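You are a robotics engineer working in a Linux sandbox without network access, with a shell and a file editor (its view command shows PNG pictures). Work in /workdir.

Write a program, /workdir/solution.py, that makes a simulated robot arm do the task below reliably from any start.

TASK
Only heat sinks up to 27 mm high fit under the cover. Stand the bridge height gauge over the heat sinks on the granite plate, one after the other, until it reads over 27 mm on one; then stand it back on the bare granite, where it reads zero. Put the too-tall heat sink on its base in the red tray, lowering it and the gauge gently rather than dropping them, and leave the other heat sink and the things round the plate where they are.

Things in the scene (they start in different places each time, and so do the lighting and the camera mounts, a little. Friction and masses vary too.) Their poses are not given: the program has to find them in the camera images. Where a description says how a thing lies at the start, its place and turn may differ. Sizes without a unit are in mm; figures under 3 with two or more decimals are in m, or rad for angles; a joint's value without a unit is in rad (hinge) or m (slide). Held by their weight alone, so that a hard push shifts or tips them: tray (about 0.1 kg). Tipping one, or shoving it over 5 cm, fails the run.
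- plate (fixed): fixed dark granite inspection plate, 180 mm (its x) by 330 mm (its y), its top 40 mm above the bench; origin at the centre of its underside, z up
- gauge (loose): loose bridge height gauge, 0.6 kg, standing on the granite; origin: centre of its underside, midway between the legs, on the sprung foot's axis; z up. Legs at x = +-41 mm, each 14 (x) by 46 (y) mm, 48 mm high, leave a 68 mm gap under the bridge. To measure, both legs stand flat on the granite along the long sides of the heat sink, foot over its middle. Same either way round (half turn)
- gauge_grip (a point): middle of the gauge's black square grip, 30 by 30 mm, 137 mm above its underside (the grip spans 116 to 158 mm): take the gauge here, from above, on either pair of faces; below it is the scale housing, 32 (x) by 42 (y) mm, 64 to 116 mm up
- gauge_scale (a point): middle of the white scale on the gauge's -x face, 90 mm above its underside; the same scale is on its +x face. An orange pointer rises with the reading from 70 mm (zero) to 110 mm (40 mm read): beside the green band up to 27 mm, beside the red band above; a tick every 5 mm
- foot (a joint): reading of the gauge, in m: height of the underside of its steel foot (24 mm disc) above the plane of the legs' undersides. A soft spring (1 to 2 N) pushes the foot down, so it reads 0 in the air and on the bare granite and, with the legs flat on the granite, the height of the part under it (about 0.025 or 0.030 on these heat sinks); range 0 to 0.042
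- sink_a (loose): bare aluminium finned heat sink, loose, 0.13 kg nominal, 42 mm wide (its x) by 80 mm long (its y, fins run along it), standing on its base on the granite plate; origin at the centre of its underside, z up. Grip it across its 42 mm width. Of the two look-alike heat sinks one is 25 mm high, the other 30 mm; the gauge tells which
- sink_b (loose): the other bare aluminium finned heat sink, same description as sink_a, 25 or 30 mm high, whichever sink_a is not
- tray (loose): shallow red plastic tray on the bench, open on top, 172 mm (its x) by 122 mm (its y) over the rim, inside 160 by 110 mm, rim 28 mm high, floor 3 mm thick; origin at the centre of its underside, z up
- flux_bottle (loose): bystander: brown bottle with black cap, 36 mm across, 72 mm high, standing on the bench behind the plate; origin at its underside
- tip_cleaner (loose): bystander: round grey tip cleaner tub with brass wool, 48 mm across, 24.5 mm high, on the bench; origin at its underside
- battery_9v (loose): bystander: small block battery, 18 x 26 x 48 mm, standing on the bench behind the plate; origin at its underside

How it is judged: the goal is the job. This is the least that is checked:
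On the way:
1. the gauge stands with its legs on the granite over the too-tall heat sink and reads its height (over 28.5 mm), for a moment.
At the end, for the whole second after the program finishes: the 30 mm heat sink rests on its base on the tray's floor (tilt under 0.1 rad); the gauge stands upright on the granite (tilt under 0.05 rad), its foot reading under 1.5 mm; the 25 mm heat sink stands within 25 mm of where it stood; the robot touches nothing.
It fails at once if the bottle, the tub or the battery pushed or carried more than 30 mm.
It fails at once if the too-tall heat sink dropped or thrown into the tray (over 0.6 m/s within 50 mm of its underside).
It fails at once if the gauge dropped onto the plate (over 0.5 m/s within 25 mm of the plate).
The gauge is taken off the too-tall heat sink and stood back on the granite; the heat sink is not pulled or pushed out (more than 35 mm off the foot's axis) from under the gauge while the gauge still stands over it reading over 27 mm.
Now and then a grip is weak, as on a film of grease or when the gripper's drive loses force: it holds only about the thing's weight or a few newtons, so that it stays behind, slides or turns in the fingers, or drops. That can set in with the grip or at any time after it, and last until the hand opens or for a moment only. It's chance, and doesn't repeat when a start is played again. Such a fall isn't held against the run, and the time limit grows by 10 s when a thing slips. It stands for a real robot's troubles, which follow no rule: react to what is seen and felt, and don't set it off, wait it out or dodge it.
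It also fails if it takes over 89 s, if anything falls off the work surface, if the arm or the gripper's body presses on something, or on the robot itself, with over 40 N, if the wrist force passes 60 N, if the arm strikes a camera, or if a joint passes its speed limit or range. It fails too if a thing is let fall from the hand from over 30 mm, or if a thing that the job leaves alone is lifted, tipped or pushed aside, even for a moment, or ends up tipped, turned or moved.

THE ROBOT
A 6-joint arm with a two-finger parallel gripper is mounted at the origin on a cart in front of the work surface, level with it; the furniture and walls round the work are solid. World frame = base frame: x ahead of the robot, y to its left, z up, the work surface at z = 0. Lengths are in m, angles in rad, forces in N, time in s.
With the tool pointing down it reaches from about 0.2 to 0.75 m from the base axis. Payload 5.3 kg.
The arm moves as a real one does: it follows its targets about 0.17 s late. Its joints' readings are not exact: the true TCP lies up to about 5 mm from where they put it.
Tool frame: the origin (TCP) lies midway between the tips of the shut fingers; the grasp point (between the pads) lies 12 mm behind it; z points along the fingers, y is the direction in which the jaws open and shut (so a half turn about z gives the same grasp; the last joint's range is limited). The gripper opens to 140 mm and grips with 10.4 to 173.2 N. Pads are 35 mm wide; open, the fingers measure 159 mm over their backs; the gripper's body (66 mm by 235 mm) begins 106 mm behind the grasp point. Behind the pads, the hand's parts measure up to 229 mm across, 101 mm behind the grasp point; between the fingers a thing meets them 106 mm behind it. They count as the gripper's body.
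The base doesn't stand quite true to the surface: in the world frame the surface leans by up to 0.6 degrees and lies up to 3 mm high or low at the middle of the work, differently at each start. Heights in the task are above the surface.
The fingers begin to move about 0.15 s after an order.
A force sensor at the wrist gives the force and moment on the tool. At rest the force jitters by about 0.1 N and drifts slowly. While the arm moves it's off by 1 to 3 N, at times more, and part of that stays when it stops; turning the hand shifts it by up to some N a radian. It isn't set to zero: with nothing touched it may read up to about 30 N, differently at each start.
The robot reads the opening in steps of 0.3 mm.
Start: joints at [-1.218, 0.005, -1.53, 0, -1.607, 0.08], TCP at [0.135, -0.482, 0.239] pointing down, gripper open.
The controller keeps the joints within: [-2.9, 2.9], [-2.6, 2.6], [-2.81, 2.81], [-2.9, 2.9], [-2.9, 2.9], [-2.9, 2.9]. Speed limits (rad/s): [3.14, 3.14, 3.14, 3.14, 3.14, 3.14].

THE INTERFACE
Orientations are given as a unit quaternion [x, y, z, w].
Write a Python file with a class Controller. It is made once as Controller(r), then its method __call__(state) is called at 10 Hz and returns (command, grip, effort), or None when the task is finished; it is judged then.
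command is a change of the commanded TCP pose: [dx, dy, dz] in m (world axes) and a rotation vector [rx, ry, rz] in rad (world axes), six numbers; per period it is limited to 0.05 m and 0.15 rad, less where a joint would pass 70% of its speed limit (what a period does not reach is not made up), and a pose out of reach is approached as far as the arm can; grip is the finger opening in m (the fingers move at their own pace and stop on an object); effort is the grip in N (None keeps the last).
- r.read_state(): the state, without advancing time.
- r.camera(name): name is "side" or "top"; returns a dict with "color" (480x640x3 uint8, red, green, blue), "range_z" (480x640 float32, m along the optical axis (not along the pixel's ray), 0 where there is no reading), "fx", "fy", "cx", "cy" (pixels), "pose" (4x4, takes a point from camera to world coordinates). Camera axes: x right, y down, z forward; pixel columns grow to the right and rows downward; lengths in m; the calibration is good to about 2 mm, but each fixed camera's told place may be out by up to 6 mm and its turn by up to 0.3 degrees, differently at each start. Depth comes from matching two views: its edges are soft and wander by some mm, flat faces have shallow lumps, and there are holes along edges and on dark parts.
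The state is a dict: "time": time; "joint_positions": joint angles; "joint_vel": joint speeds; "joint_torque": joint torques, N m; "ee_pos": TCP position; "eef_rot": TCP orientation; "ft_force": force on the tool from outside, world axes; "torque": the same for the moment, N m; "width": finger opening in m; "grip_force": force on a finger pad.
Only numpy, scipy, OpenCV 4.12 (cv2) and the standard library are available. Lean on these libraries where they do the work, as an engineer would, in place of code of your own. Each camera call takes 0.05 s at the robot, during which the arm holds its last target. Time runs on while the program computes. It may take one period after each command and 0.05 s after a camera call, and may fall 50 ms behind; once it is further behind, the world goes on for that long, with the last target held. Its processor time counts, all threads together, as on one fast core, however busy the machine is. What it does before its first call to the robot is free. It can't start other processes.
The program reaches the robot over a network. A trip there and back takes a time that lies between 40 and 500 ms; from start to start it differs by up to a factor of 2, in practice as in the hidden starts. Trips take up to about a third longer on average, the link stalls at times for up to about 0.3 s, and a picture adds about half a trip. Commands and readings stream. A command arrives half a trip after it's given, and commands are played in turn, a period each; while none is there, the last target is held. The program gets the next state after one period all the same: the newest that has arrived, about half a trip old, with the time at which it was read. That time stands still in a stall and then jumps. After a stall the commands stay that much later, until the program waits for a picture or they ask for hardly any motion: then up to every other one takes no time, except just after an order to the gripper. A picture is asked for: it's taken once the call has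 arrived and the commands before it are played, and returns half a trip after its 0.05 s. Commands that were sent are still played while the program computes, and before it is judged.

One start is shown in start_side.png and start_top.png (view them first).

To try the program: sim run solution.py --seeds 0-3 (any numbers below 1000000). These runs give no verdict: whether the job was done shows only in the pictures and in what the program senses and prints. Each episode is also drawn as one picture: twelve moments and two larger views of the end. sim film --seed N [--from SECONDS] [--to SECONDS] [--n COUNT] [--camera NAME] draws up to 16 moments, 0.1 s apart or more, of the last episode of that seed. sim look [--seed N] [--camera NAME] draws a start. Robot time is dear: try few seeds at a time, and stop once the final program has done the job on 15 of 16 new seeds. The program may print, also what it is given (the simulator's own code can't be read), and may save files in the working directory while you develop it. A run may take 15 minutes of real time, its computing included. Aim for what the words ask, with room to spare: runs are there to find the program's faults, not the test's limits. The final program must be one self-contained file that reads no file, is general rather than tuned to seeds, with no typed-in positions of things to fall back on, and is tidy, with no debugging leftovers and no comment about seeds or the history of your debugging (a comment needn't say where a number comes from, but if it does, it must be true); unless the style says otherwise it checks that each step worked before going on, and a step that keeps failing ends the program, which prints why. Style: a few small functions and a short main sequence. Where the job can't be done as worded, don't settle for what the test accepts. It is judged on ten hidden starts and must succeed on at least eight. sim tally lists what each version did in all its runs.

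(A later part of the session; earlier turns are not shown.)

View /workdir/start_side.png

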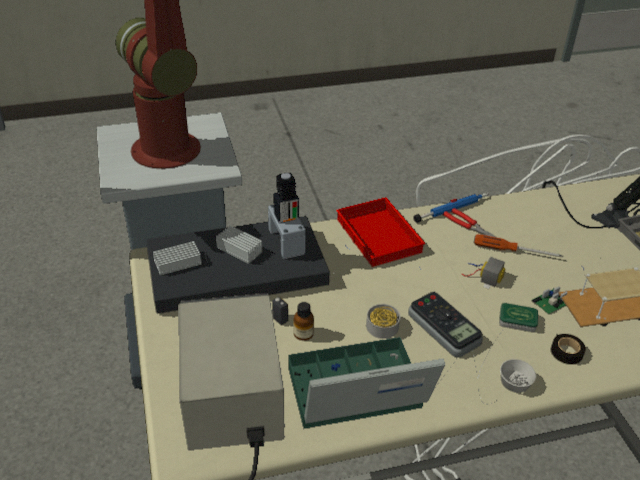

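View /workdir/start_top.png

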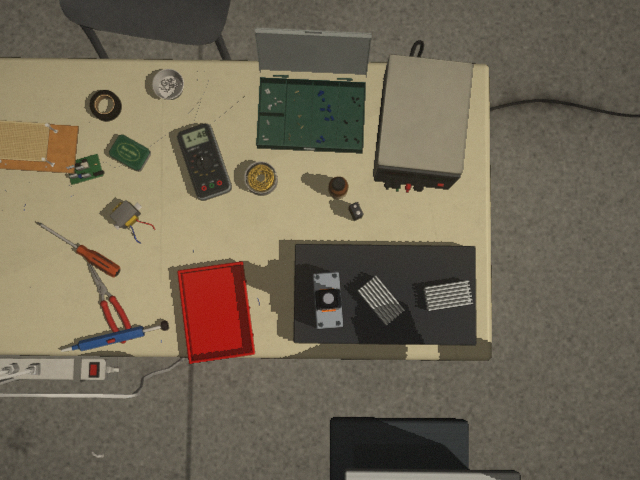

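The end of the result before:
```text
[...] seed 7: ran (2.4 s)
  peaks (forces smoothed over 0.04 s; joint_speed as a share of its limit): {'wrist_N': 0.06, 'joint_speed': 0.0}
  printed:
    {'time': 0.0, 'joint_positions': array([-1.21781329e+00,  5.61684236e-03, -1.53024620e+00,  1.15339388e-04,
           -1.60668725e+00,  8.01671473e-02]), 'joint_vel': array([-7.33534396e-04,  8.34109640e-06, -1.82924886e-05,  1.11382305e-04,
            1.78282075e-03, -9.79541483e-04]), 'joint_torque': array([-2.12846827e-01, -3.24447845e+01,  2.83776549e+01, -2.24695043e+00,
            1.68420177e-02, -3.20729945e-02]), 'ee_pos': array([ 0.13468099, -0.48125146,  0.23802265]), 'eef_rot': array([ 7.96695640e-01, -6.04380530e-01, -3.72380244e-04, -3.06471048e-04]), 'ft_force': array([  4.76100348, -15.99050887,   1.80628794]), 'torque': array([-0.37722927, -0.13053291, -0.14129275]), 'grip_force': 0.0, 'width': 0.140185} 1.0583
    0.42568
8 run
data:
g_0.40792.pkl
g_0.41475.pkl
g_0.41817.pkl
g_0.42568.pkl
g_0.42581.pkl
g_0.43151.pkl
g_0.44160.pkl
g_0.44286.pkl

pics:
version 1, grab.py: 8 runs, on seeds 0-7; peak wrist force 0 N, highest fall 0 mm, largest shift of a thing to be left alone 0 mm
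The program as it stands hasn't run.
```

```bash
cd /workdir; i=0; for k in 0.43151 0.44286 0.41475 0.41817 0.44160 0.40792 0.42581 0.42568; do mv data/g_$k.pkl data/s$i.pkl; i=$((i+1)); done
cat > v.py <<'E'
import pickle, numpy as np, cv2
np.set_printoptions(precision=4,suppress=True)
def cloud(c):
    v,u=np.mgrid[:480,:640]; z=c['range_z']
    p=np.dstack([(u-c['cx'])/c['fx']*z,(v-c['cy'])/c['fy']*z,z])@c['pose'][:3,:3].T+c['pose'][:3,3]
    p[z==0]=np.nan
    return p
D=[pickle.load(open(f'data/s{i}.pkl','rb')) for i in range(8)]
if __name__=='__main__':
  for n in('top','side'):
    c=D[0][n][0]; print(c['pose'],c['fx'],c['fy'],c['cx'],c['cy'])
    a,b=D[0][n][0]['range_z'],D[0][n][1]['range_z']; m=(a>0)&(b>0)&(a<1.3); print(np.median(abs(a-b)[m]))
  cv2.imwrite('a.png',np.vstack([np.hstack([D[j*4+i]['top'][0]['color'][100:440,100:580,::-1] for i in range(4)]) for j in range(2)]+[np.hstack([D[j*4+i]['side'][0]['color'][100:400,20:500,::-1] for i in range(4)]) for j in range(2)]))
  rows=[]
  for n,sl in(('top',np.s_[210:380,250:520]),('side',np.s_[150:320,110:380])):
    c=D[0][n][0]; p=cloud(c)
    h=cv2.applyColorMap(np.clip(np.nan_to_num(p[...,2]+.01)/.22*255,0,255).astype('u1'),cv2.COLORMAP_TURBO); h[np.isnan(p[...,2])]=0
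    rows.append(cv2.resize(np.hstack([c['color'][...,::-1][sl],h[sl]]),None,fx=3.6,fy=3.6,interpolation=cv2.INTER_CUBIC))
  cv2.imwrite('b.png',np.vstack(rows))
E
python3 v.py
```

View /workdir/a.png

View /workdir/b.png

```text
[[ 0.0027 -0.9942  0.1074  0.4315]
 [-1.     -0.0022  0.004   0.2233]
 [-0.0037 -0.1074 -0.9942  1.4349]
 [ 0.      0.      0.      1.    ]] 778.0022961304836 778.0022961304836 323.2682983656084 241.2999179974557
0.006107807
[[ 0.2388  0.6254 -0.7429  1.5216]
 [ 0.9711 -0.1592  0.178  -0.0336]
 [-0.007  -0.7639 -0.6453  0.9761]
 [ 0.      0.      0.      1.    ]] 729.3169114616471 729.3169114616471 317.77776685093886 240.1132192060464
0.0030177832
```

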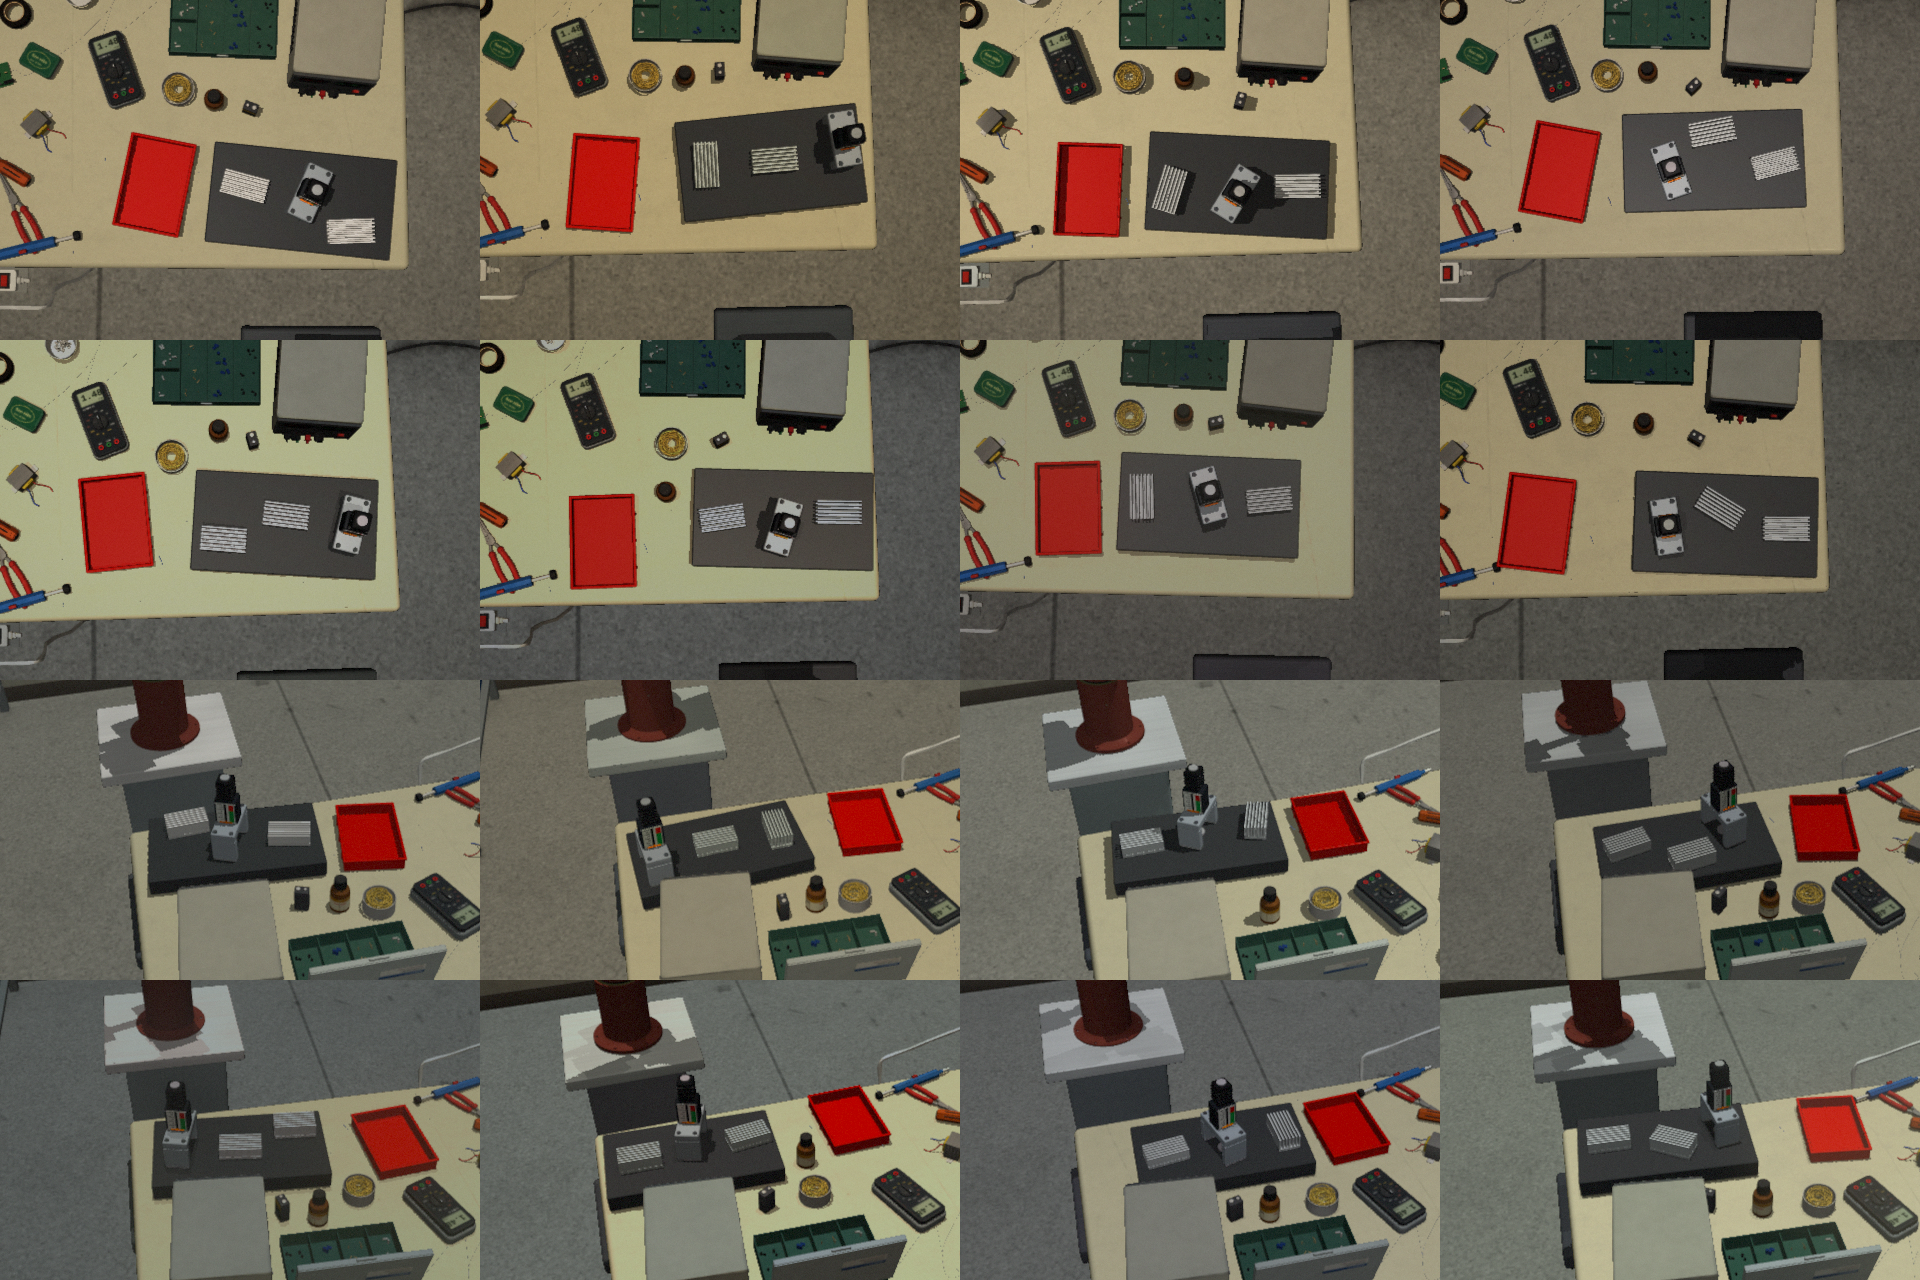

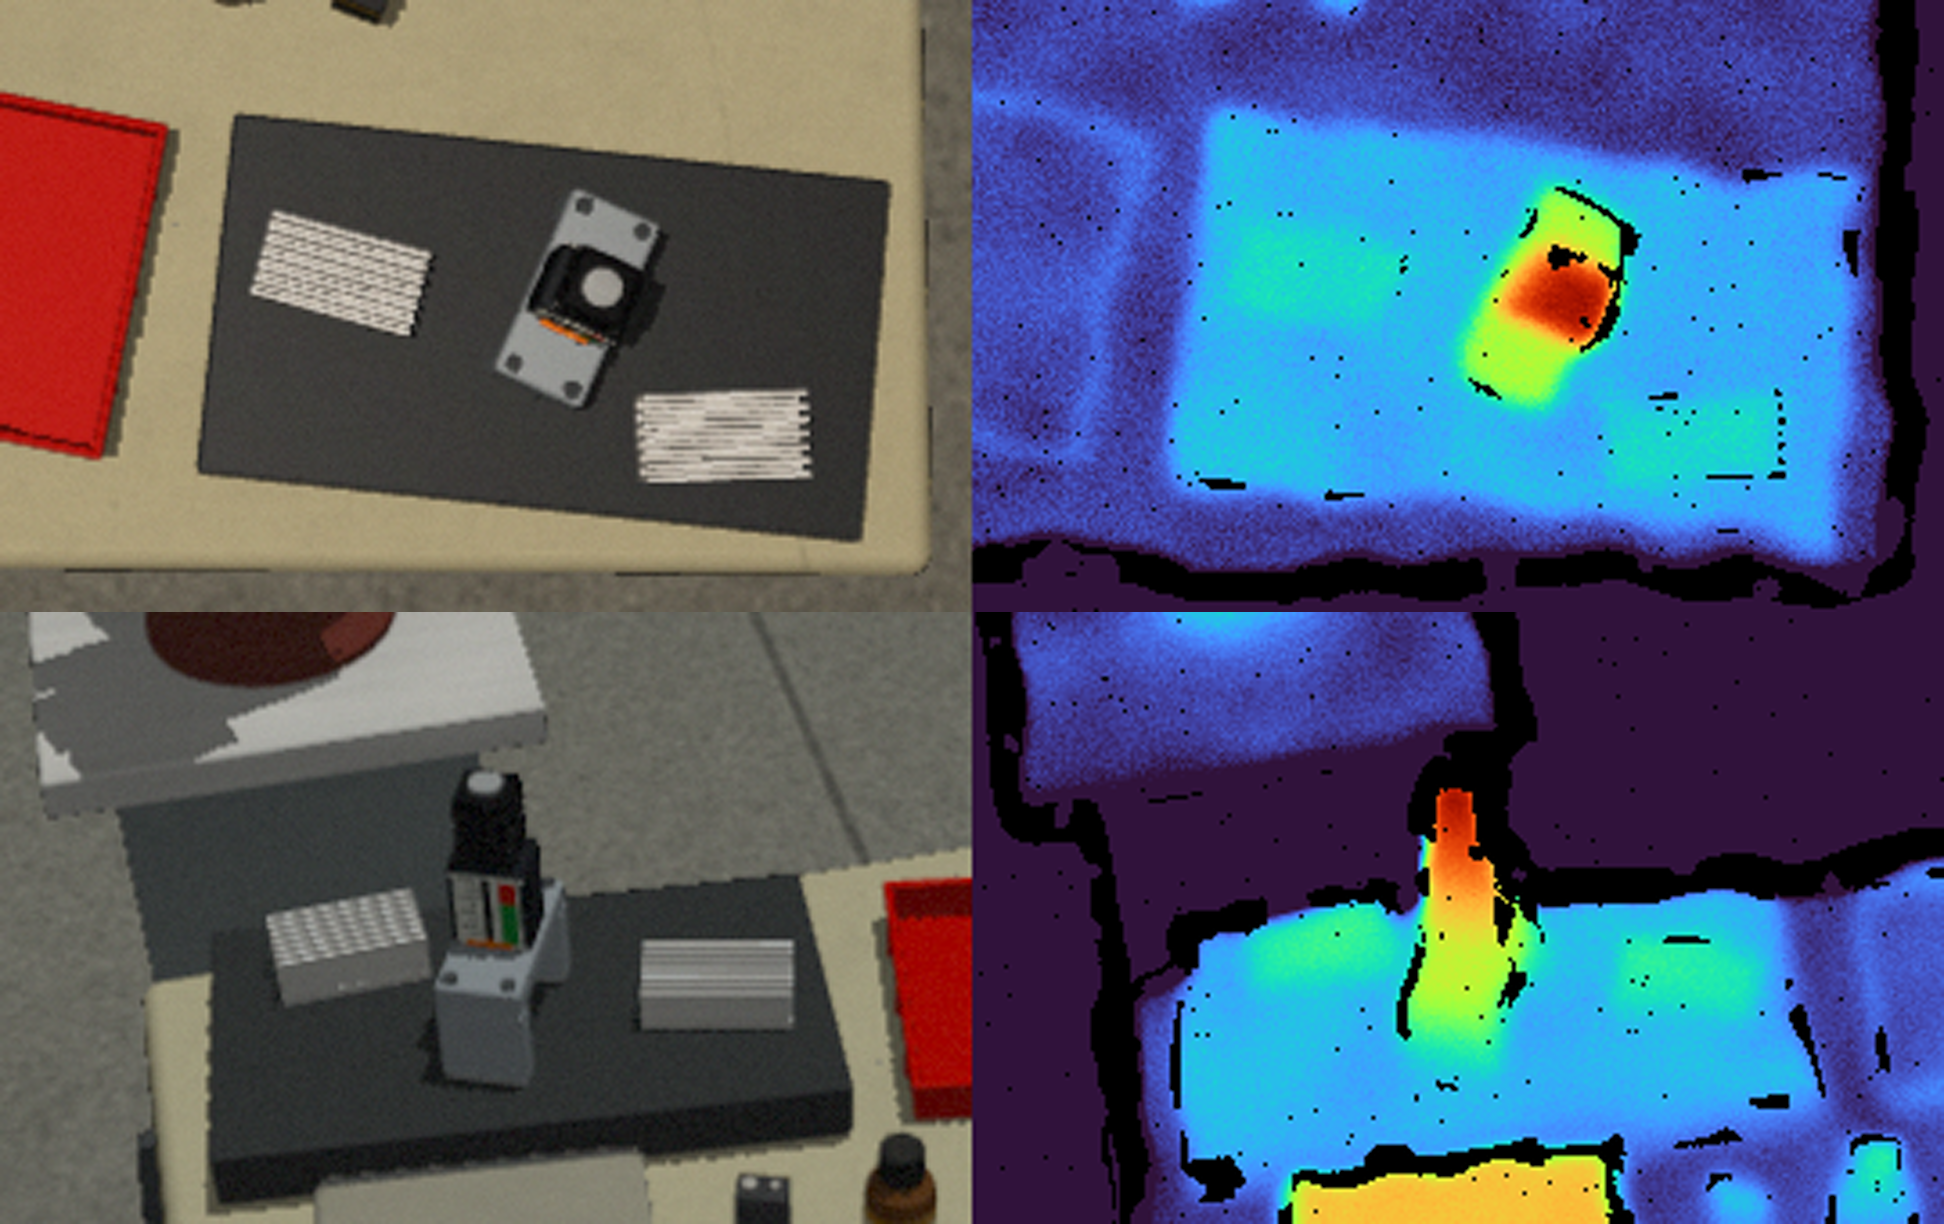

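```bash
cd /workdir; cat > p.py <<'E'
from v import *
import time
def level(c):
    p=cloud(c); q=p[::4,::4].reshape(-1,3); q=q[(abs(q[:,2])<.025)&(q[:,0]>.25)&(q[:,0]<.8)&(abs(q[:,1])<.5)]
    A=np.c_[q[:,:2],np.ones(len(q))]; k=np.ones(len(q),bool)
    for t in(.012,.008,.006,.006):
        w=np.linalg.lstsq(A[k],q[k,2],rcond=None)[0]; k=abs(A@w-q[:,2])<t
    S=np.eye(4); S[2,[0,1,3]]=-w
    return dict(c,pose=S@c['pose']),w
def ortho(c,img,z,x0=.25,y0=-.35,n=(650,450),s=.001):
    K=np.array([[c['fx'],0,c['cx']],[0,c['fy'],c['cy']],[0,0,1]])
    H=K@np.linalg.inv(c['pose'])[:3]@np.array([[0,s,x0],[s,0,y0],[0,0,z],[0,0,1]])
    return cv2.warpPerspective(img,H,n,flags=cv2.INTER_LINEAR|cv2.WARP_INVERSE_MAP)
if __name__=='__main__':
  o=[]
  for d in D:
    t,w=level(d['top'][0]); s,w2=level(d['side'][0]); p=cloud(t)
    m=(p[...,2]>.11)&(p[...,0]>.65)&(p[...,1]<-.08)
    pl=(abs(p[...,2]-.04)<.012)&(p[...,0]>.3)&(p[...,0]<.55)&(p[...,1]<.05)
    print(w,w@[.45,-.1,1],w2,w2@[.45,-.1,1],'box',np.median(p[m][:,2]),'plate',np.median(p[pl][:,2]),np.median(t['color'][pl],0))
    o.append(cv2.addWeighted(ortho(t,t['color'],.04),.6,ortho(s,s['color'],.04),.6,0)[...,::-1])
  o.append(o[0]*0)
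  cv2.imwrite('a.png',np.vstack([np.hstack(o[i*3:i*3+3]) for i in range(3)]))
  o=[]
  for d in D:
    c=d['side'][0]; p=cloud(c); m=(p[...,2]>.12)&(p[...,2]<.2)&(p[...,0]>.3)&(p[...,0]<.57); v,u=np.nonzero(m); v,u=int(np.median(v)),int(np.median(u))
    o.append(cv2.resize(c['color'][v-32:v+52,u-30:u+30,::-1],None,fx=8,fy=8,interpolation=cv2.INTER_NEAREST))
  cv2.imwrite('b.png',np.vstack([np.hstack(o[i*4:i*4+4]) for i in range(2)]))
E
python3 p.py
```

View /workdir/a.png

View /workdir/b.png

```text
[0.0025 0.0076 0.0013] 0.0016983439800657028 [0.0027 0.0113 0.0023] 0.002363166410483891 box nan plate 0.03788468822254243 [51. 50. 48.]
[-0.0076  0.0068  0.0025] -0.0016245218540069544 [ 0.0043  0.0071 -0.0098] -0.008608101024050652 box nan plate 0.03640078651399259 [51. 49. 44.]
[ 0.0043  0.0118 -0.0036] -0.0027870045578251724 [ 0.016   0.0148 -0.0187] -0.012983359134934196 box nan plate 0.039622860451569375 [48. 47. 44.]
[ 0.0157  0.0016 -0.003 ] 0.0038964164750728385 [ 0.0273  0.0119 -0.0196] -0.008474277778021094 box nan plate 0.04017175614959956 [74. 71. 69.]
[-0.0045  0.002   0.0027] 0.0005346897449069262 [-0.0088  0.0059  0.0081] 0.003600861054971775 box nan plate 0.03990712377040084 [63. 62. 58.]
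[-0.0031  0.0129 -0.0024] -0.0050704053783229095 [ 0.0098  0.0197 -0.0084] -0.00599726312747152 box nan plate 0.03852471278014802 [72. 68. 62.]
[-0.0005  0.0025  0.0047] 0.00417806744010139 [-0.0058  0.0116  0.0095] 0.005708708807419617 box nan plate 0.03766651064884119 [65. 64. 60.]
[ 0.0072  0.0118 -0.0034] -0.001344387427936081 [ 0.0118  0.0197 -0.0129] -0.009620972519193163 box nan plate 0.040726174949482497 [52. 51. 49.]
numpy/_core/fromnumeric.py:3860: RuntimeWarning: Mean of empty slice.
  return _methods._mean(a, axis=axis, dtype=dtype,
numpy/_core/_methods.py:144: RuntimeWarning: invalid value encountered in scalar divide
  ret = ret.dtype.type(ret / rcount)
```

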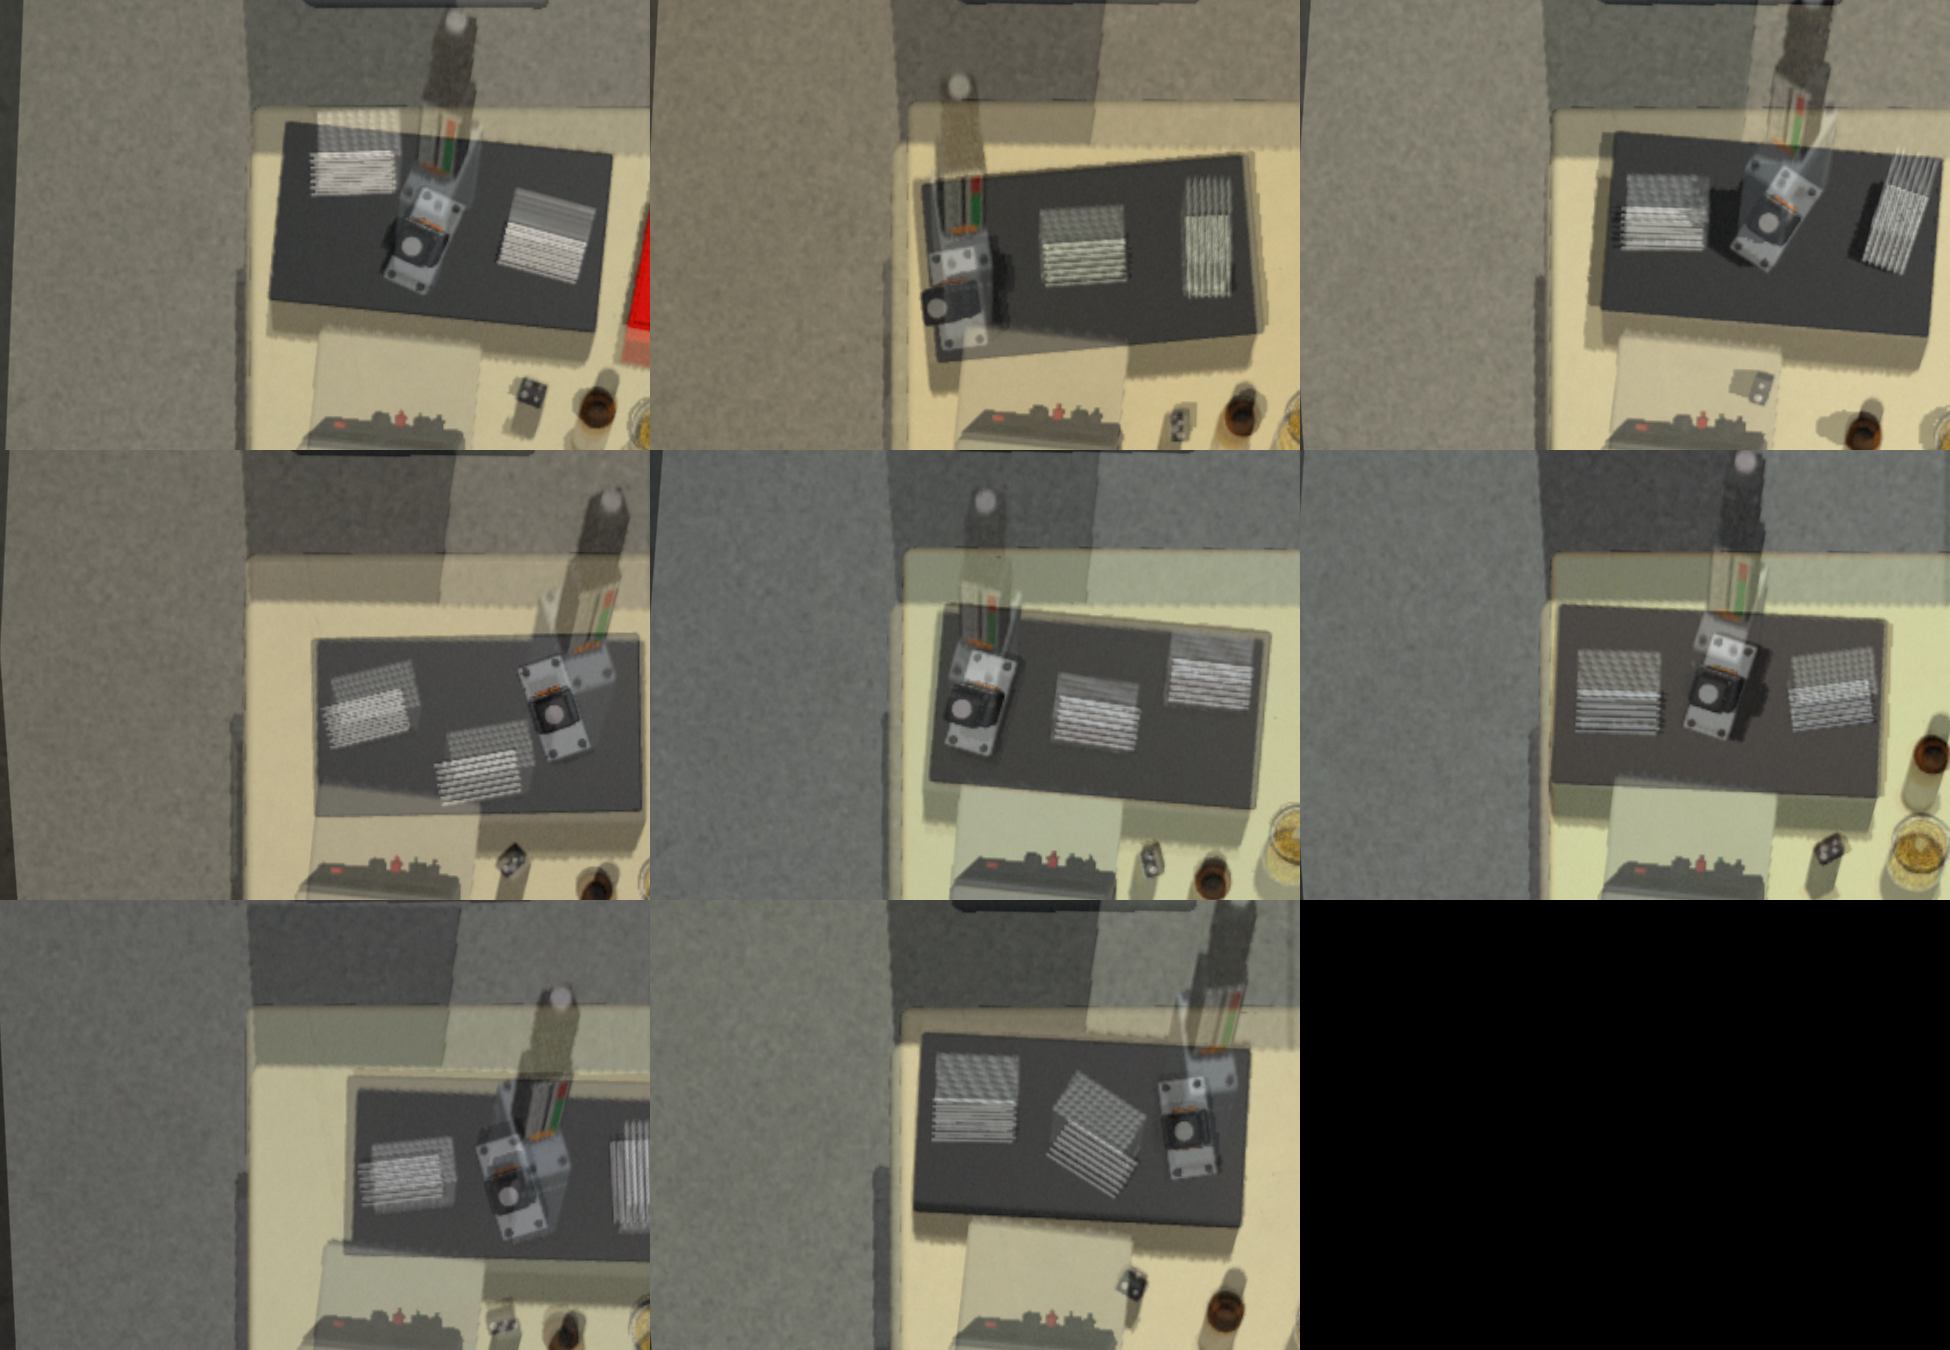

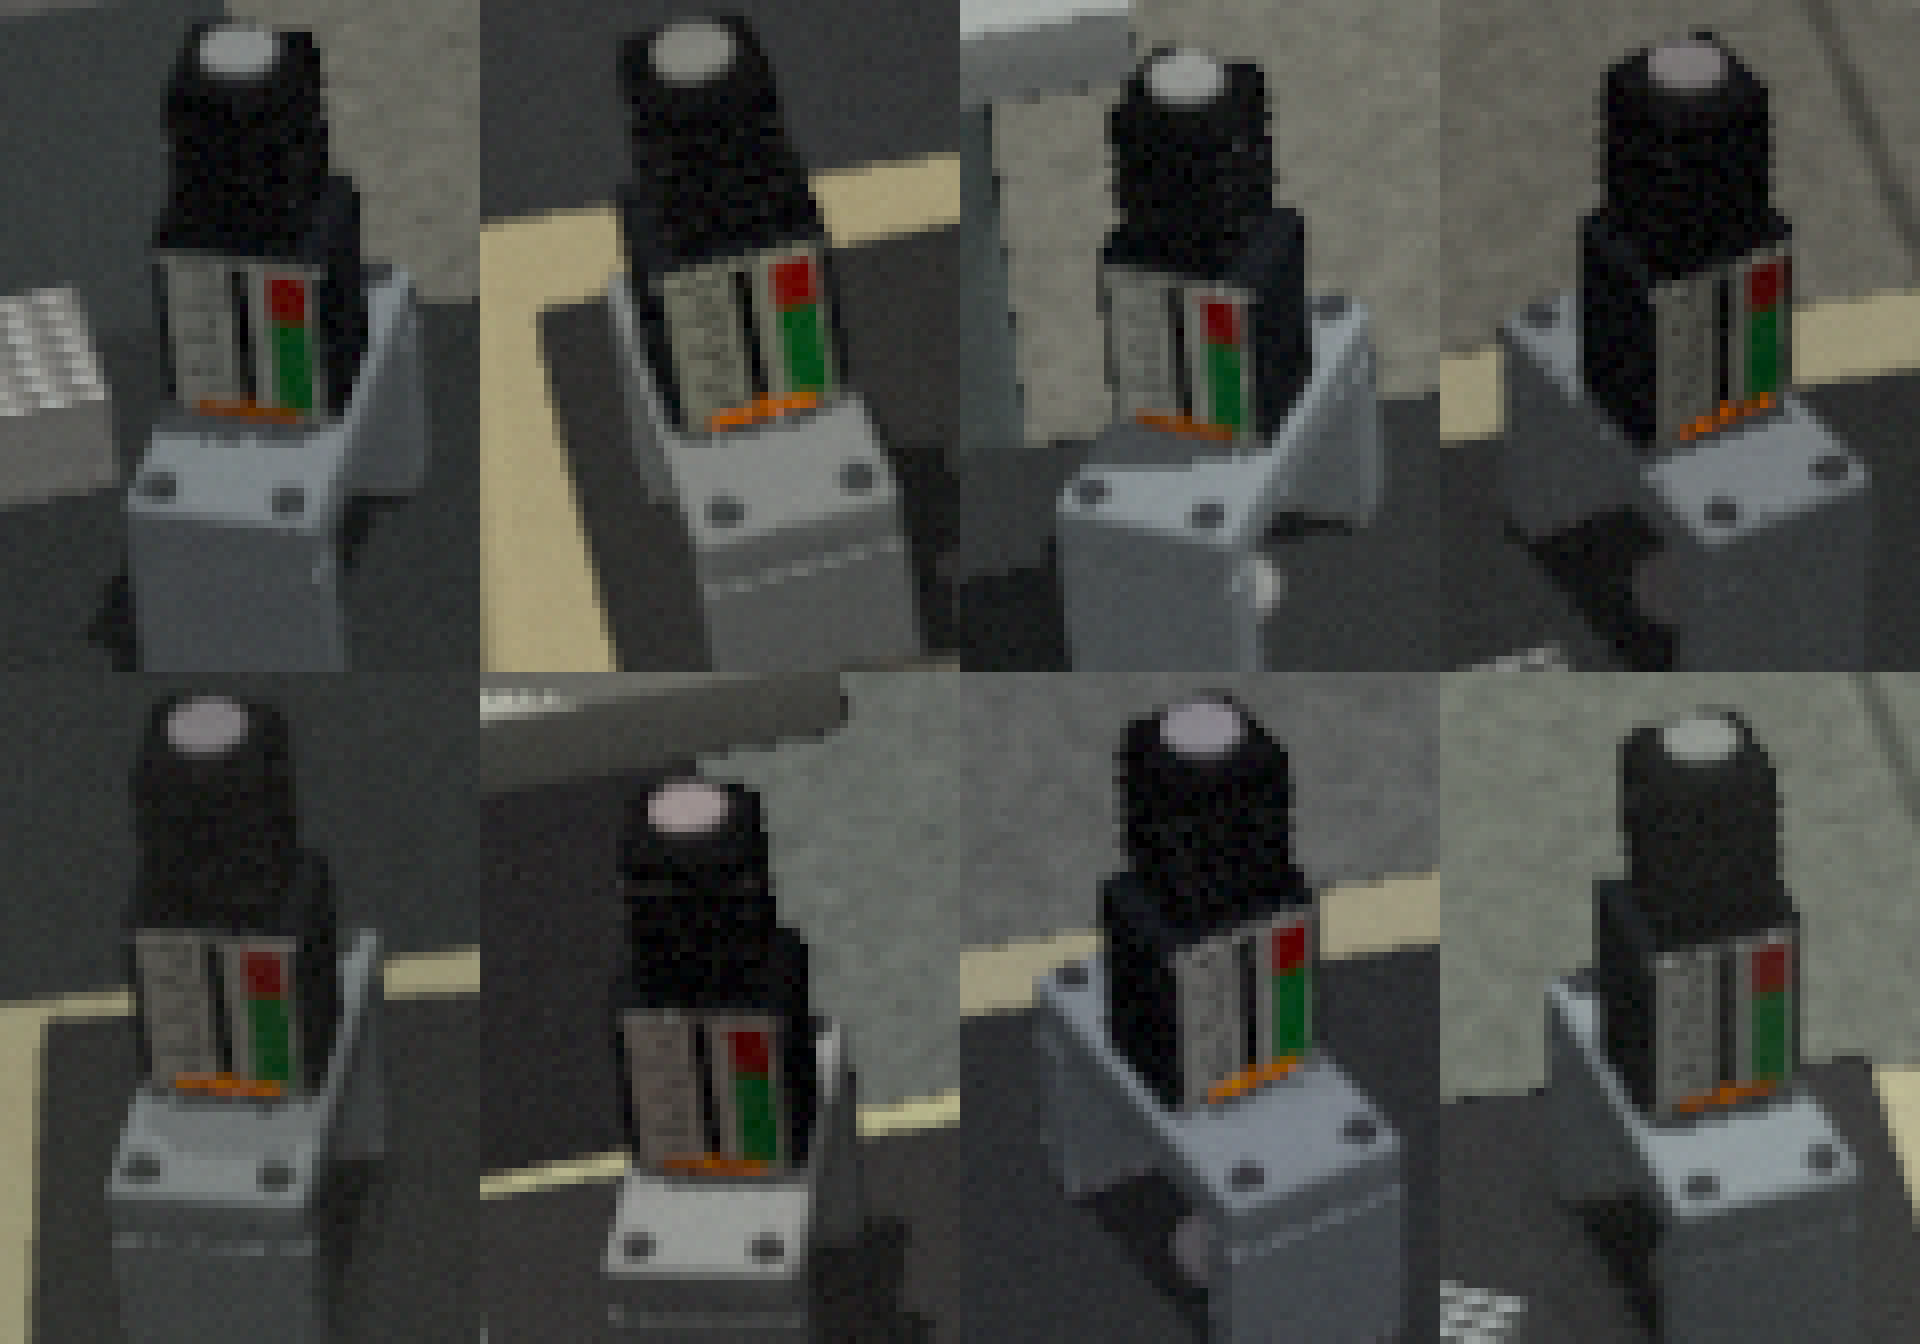

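```bash
cd /workdir; cat > per.py <<'E'
import cv2
import numpy as np
from scipy import ndimage, optimize
from scipy.spatial.transform import Rotation

PLATE, PLATE_TOP = (0.180, 0.330), 0.040
SINK, SINK_TOP = (0.042, 0.080), 0.0275
BRIDGE, BRIDGE_TOP = (0.096, 0.046), 0.064
TRAY, TRAY_RIM, TRAY_FLOOR = (0.172, 0.122), 0.028, 0.003

def wrap(a):
    return (a + np.pi / 2) % np.pi - np.pi / 2

def place(pose, points):
    c, s = np.cos(pose[2]), np.sin(pose[2])
    return np.asarray(points) @ [[c, s], [-s, c]] + pose[:2]

def corners(pose, size):
    return place(pose, np.array([[1, 1], [-1, 1], [-1, -1], [1, -1]]) * size / 2)

class View:
    def __init__(self, shot, correction=np.eye(4)):
        self.color, self.depth = shot["color"], shot["range_z"]
        self.grey = cv2.cvtColor(self.color, cv2.COLOR_RGB2GRAY).astype(np.float32)
        self.pose = correction @ shot["pose"]
        self.focal, self.centre = np.array([shot["fx"], shot["fy"]]), np.array([shot["cx"], shot["cy"]])

    def cloud(self):
        u = ((np.arange(640) - self.centre[0]) / self.focal[0]).astype(np.float32)
        v = ((np.arange(480) - self.centre[1]) / self.focal[1]).astype(np.float32)
        z = np.where(self.depth > 0, self.depth, np.nan)
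        return cv2.transform(cv2.merge([z * u, z * v[:, None], z]), self.pose[:3])

    def project(self, xy, z):
        local = (np.c_[xy, np.broadcast_to(z, len(xy))] - self.pose[:3, 3]) @ self.pose[:3, :3]
        return local[:, :2] / local[:, 2:] * self.focal + self.centre

    def on_plane(self, mask, z):
        pixels = np.argwhere(mask)[:, ::-1]
        rays = np.c_[(pixels - self.centre) / self.focal, np.ones(len(pixels))] @ self.pose[:3, :3].T
        return self.pose[:2, 3] + rays[:, :2] * (z - self.pose[2, 3]) / rays[:, 2:]

    def sample(self, image, xy, z):
        return ndimage.map_coordinates(image, self.project(xy, z).T[::-1], order=1)

    def region(self, xy, z):
        hull = cv2.convexHull(np.rint(self.project(xy, z)).astype(np.int32))
        return cv2.fillConvexPoly(np.zeros(self.depth.shape, np.uint8), hull, 1) > 0

def levelling(view):
    p = view.cloud()[::5, ::5].reshape(-1, 3)
    p = p[(abs(p[:, 2]) < 0.025) & (p[:, 0] > 0.25) & (np.hypot(p[:, 0], p[:, 1]) < 0.8)]
    terms, keep = np.c_[p[:, :2], np.ones(len(p))], slice(None)
    for tolerance in (0.012, 0.008, 0.006, 0.006):
        plane = np.linalg.lstsq(terms[keep], p[keep, 2], rcond=None)[0]
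        keep = abs(terms @ plane - p[:, 2]) < tolerance
    correction = np.eye(4)
    correction[2, [0, 1, 3]] = -plane
    return correction

def blobs(mask, least):
    _, labels, stats, _ = cv2.connectedComponentsWithStats(mask.astype(np.uint8))
    areas = stats[1:, cv2.CC_STAT_AREA]
    return [labels == i + 1 for i in np.argsort(-areas) if areas[i] >= least]

def morph(mask, op, n):
    return cv2.morphologyEx(mask.astype(np.uint8), op, np.ones((n, n), np.uint8)) > 0

def rectangle(points, size):
    (x, y), sides, angle = cv2.minAreaRect((points*1000).astype(np.float32))
    swap = (sides[0] > sides[1]) != (size[0] > size[1])
    sides=np.array(sides[::-1] if swap else sides)/1000
    return np.array([x/1000, y/1000, wrap(np.radians(angle) + swap * np.pi / 2)]), sides

def snap(view, image, pose, size, z):
    """Refine so that image is high just inside and low just outside."""
    def rim(grow):
        c = corners(np.zeros(3), np.add(size, grow))
        return np.linspace(c, np.roll(c, 1, 0), 40).reshape(-1, 2)
    inner, outer = rim(-0.003), rim(0.003)
    def cost(p):
        return view.sample(image, place(p, outer), z).mean() - view.sample(image, place(p, inner), z).mean()
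    simplex = pose + np.vstack([np.zeros(3), np.diag([0.002, 0.002, 0.03])])
    return optimize.minimize(cost, pose, method="Nelder-Mead", options=dict(initial_simplex=simplex, xatol=2e-4, fatol=1, maxfev=80)).x

def find_plate(view):
    p=view.cloud(); height=p[...,2]
    flat = blobs(morph((abs(height - PLATE_TOP) < 0.012)&(p[...,0]>.2), cv2.MORPH_OPEN, 5), 3000)[0]
    granite = np.median(view.grey[flat])
    top = morph((abs(view.grey - granite) < 0.25 * granite) & morph(flat, cv2.MORPH_DILATE, 11), cv2.MORPH_OPEN, 3)
    top = np.any(blobs(top,300),0)
    pose, sides = rectangle(view.on_plane(top, PLATE_TOP), PLATE)
    return snap(view, -np.clip(view.grey,granite,2*granite), pose, PLATE, PLATE_TOP), granite, sides,pose

def find_all(view):
    plate, granite, sides,p0 = find_plate(view)
    print('plate', plate, p0-plate,granite, sides)
    p=view.cloud(); height=p[...,2]
    area = view.region(np.tile(corners(plate, PLATE),(2,1)), np.repeat([PLATE_TOP,.21],4))
    body = blobs(morph(area & (height > PLATE_TOP+.045), cv2.MORPH_CLOSE, 5), 300)[0]
    bridge = morph(body & (abs(height-PLATE_TOP-BRIDGE_TOP)<.015) & (view.grey>1.5*granite), cv2.MORPH_OPEN,3)
    g0, sides = rectangle(view.on_plane(bridge, PLATE_TOP+BRIDGE_TOP), BRIDGE)
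    blue=view.color[...,2].astype('f4')
    g = snap(view, blue, g0, BRIDGE, PLATE_TOP+BRIDGE_TOP)
    cap = blobs(view.region(corners(g,(.03,.03)),.2)&(view.grey>1.5*granite),30)[0]
    print('gauge', g, g0-g, sides, 'cap',view.on_plane(cap,.2).mean(0)-g[:2], np.nanmedian(height[cap]))
    out=[(plate,PLATE,.04),(g,BRIDGE,.104)]
    gm=view.region(np.tile(corners(g, np.add(BRIDGE,.004)),(2,1)), np.repeat([.04,.104],4))|view.region(np.tile(corners(g, (.04,.046)),(2,1)), np.repeat([.104,.2],4))
    bright = morph((view.grey > 1.5*granite)&~gm&view.region(corners(plate,np.subtract(PLATE,.004)),.04), cv2.MORPH_CLOSE,3)
    for b in blobs(morph(bright,cv2.MORPH_OPEN,5), 400):
        s0, sides = rectangle(view.on_plane(b, .0675), SINK)
        s = snap(view, cv2.morphologyEx(view.grey,cv2.MORPH_CLOSE,np.ones((3,3))), s0, SINK, .0675)
        print('sink', s, s0-s, sides, np.nanmedian(height[b]))
        out.append((s,SINK,.0675))
    r,gg,b=cv2.split(view.color.astype(np.int16))
    red=blobs(morph((r>2*gg)&(r>2*b)&(r>40),cv2.MORPH_OPEN,7),2000)[0]
    t,sides=rectangle(view.on_plane(red,TRAY_RIM),TRAY); print('tray',t,sides)
    return out+[(t,TRAY,.028)]

if __name__=='__main__':
    from v import D
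    import time
    o=[]
    for d in D:
        t0=time.process_time()
        v=View(d['top'][0],levelling(View(d['top'][0]))); out=find_all(v); print(time.process_time()-t0)
        im=cv2.resize(v.color[...,::-1],None,fx=3,fy=3,interpolation=cv2.INTER_CUBIC)
        for p,s,z in out: cv2.polylines(im,[np.rint((v.project(corners(p,s),z)*3+1)*16).astype('i4')],True,(0,255,0),1,cv2.LINE_AA,4)
        u,w=(v.project([out[0][0][:2]],.04)[0]*3).astype(int)
        o.append(im[w-200:w+200,u-330:u+330])
    o.append(o[0]*0)
    cv2.imwrite('a.png',np.vstack([np.hstack(o[i*3:i*3+3]) for i in range(3)]))
E
python3 per.py
```

View /workdir/a.png

```text
plate [ 0.4786  0.0889 -0.1006] [-0.0019  0.0013 -0.0002] 56.0 [0.1786 0.3282]
gauge [ 0.4896  0.0739 -0.4279] [-0.0028  0.0065 -0.0771] [0.0926 0.0446] cap [-0.0012  0.0061] 0.19116652
sink [ 0.4244 -0.0017  0.0353] [-0.0012  0.0088 -0.0007] [0.0432 0.0846] 0.050844923
sink [ 0.5031  0.1842 -0.2958] [-0.0015  0.0081  0.0325] [0.0432 0.0806] 0.05228239
tray [ 0.5052  0.3527 -0.1925] [0.1705 0.1217]
0.09278365099999997
plate [0.5172 0.0848 0.0905] [-0.0095  0.0079 -0.0012] 49.0 [0.1793 0.3282]
gauge [ 0.5419 -0.038   0.1248] [-0.0001  0.01   -0.0667] [0.0946 0.0433] cap [-0.0135 -0.0056] 0.013224598
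sink [ 0.4989  0.212  -1.5299] [ 0.0061 -0.0039 -0.0062] [0.0431 0.0803] 0.05335734
sink [0.513  0.0914 0.0893] [-0.0016 -0.0045 -0.0176] [0.0432 0.0806] 0.050236605
tray [ 0.4781  0.3936 -0.0882] [0.1708 0.1208]
0.09272312099999991
plate [ 0.4814  0.1271 -0.0827] [ 0.0025 -0.0065  0.0003] 50.0 [0.1785 0.3295]
gauge [ 0.4678  0.1228 -0.5841] [-0.0009  0.005   0.0321] [0.0842 0.04  ] cap [-0.0015  0.006 ] 0.19635661
sink [0.5016 0.2892 1.4837] [-0.0047  0.0041  0.0017] [0.0205 0.1743] 0.0044476027
sink [0.4735 0.229  1.2383] [0.0046 0.0153 0.0021] [0.0436 0.0815] 0.057220004
sink [ 0.4732  0.0119 -0.0195] [ 0.0045  0.007  -0.01  ] [0.041  0.0736] 0.053568188
tray [ 0.4845  0.3941 -0.0646] [0.1707 0.121 ]
0.09216772100000004
plate [0.5018 0.1256 0.0215] [ 0.0226  0.0006 -0.0033] 72.0 [0.1784 0.328 ]
gauge [0.4982 0.2105 0.3293] [ 0.0034 -0.0073 -0.003 ] [0.0877 0.0428] cap [0.0262 0.0026] 0.102904096
sink [0.5771 0.133  0.1593] [-0.0029 -0.0031  0.0256] [0.0413 0.0817] 0.05623805
sink [0.5103 0.0224 0.251 ] [ 0.006  -0.0034 -0.0066] [0.0414 0.081 ] 0.05358725
tray [ 0.509   0.4062 -0.1996] [0.1698 0.1215]
0.082865988
plate [ 0.5079  0.0962 -0.0887] [-0.0016  0.004   0.0013] 64.0 [0.1791 0.3279]
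gauge [ 0.4915 -0.0092 -0.2894] [0.0041 0.0009 0.0664] [0.0837 0.0404] cap [0.008  0.0009] 0.2007876
sink [ 0.4849  0.2068 -0.1131] [-0.002   0.0041  0.0009] [0.0421 0.0794] 0.057448514
sink [ 0.5232  0.0958 -0.1547] [-0.002   0.0038 -0.0019] [0.0418 0.08  ] 0.052300043
tray [0.5209 0.4024 0.0751] [0.1707 0.1196]
0.08269431999999988
plate [ 0.5097  0.0577 -0.0471] [-0.009   0.0108  0.0002] 68.0 [0.1788 0.3266]
gauge [ 0.4865  0.0722 -0.4617] [-0.0038  0.0042  0.1202] [0.0921 0.0439] cap [-0.003   0.0024] 0.19619891
sink [ 0.5187 -0.0298 -0.0415] [-0.0089  0.0001  0.0219] [0.0412 0.0777] 0.058492206
sink [0.5123 0.1678 0.1245] [-0.0091  0.0129 -0.0018] [0.0415 0.0784] 0.05241488
tray [0.4677 0.3998 0.0179] [0.1703 0.1202]
0.08032444699999997
plate [ 0.5139  0.1601 -0.0228] [ 0.0043 -0.0005  0.0011] 65.0 [0.1805 0.329 ]
gauge [0.5273 0.1573 0.2901] [0.0014 0.0033 0.0611] [0.0871 0.0376] cap [0.0051 0.0054] 0.19486164
sink [ 0.5241  0.276  -1.4748] [ 0.0049  0.0046 -0.066 ] [0.0411 0.0791] 0.057147477
sink [0.5237 0.0472 0.1204] [0.0044 0.0057 0.003 ] [0.0416 0.0801] 0.05634362
tray [0.5076 0.418  0.0523] [0.1705 0.1206]
0.07638751600000004
plate [ 0.4798  0.085  -0.0459] [ 0.     -0.0032 -0.0055] 53.0 [0.1789 0.3282]
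gauge [0.4748 0.1872 0.1722] [-0.0017  0.0003  0.056 ] [0.0882 0.0362] cap [0.019  0.0126] 0.105026595
sink [ 0.498   0.0801 -0.5695] [ 0.009   0.0137 -0.0002] [0.0423 0.0809] 0.058782794
sink [ 0.473  -0.0249 -0.0063] [-0.0033  0.0041 -0.009 ] [0.0419 0.0795] 0.05290796
sink [0.4947 0.2528 1.5231] [-0.0004  0.001  -0.01  ] [0.0164 0.173 ] 0.0038328618
tray [ 0.4867  0.4158 -0.1334] [0.171  0.1155]
0.08842563299999995
```

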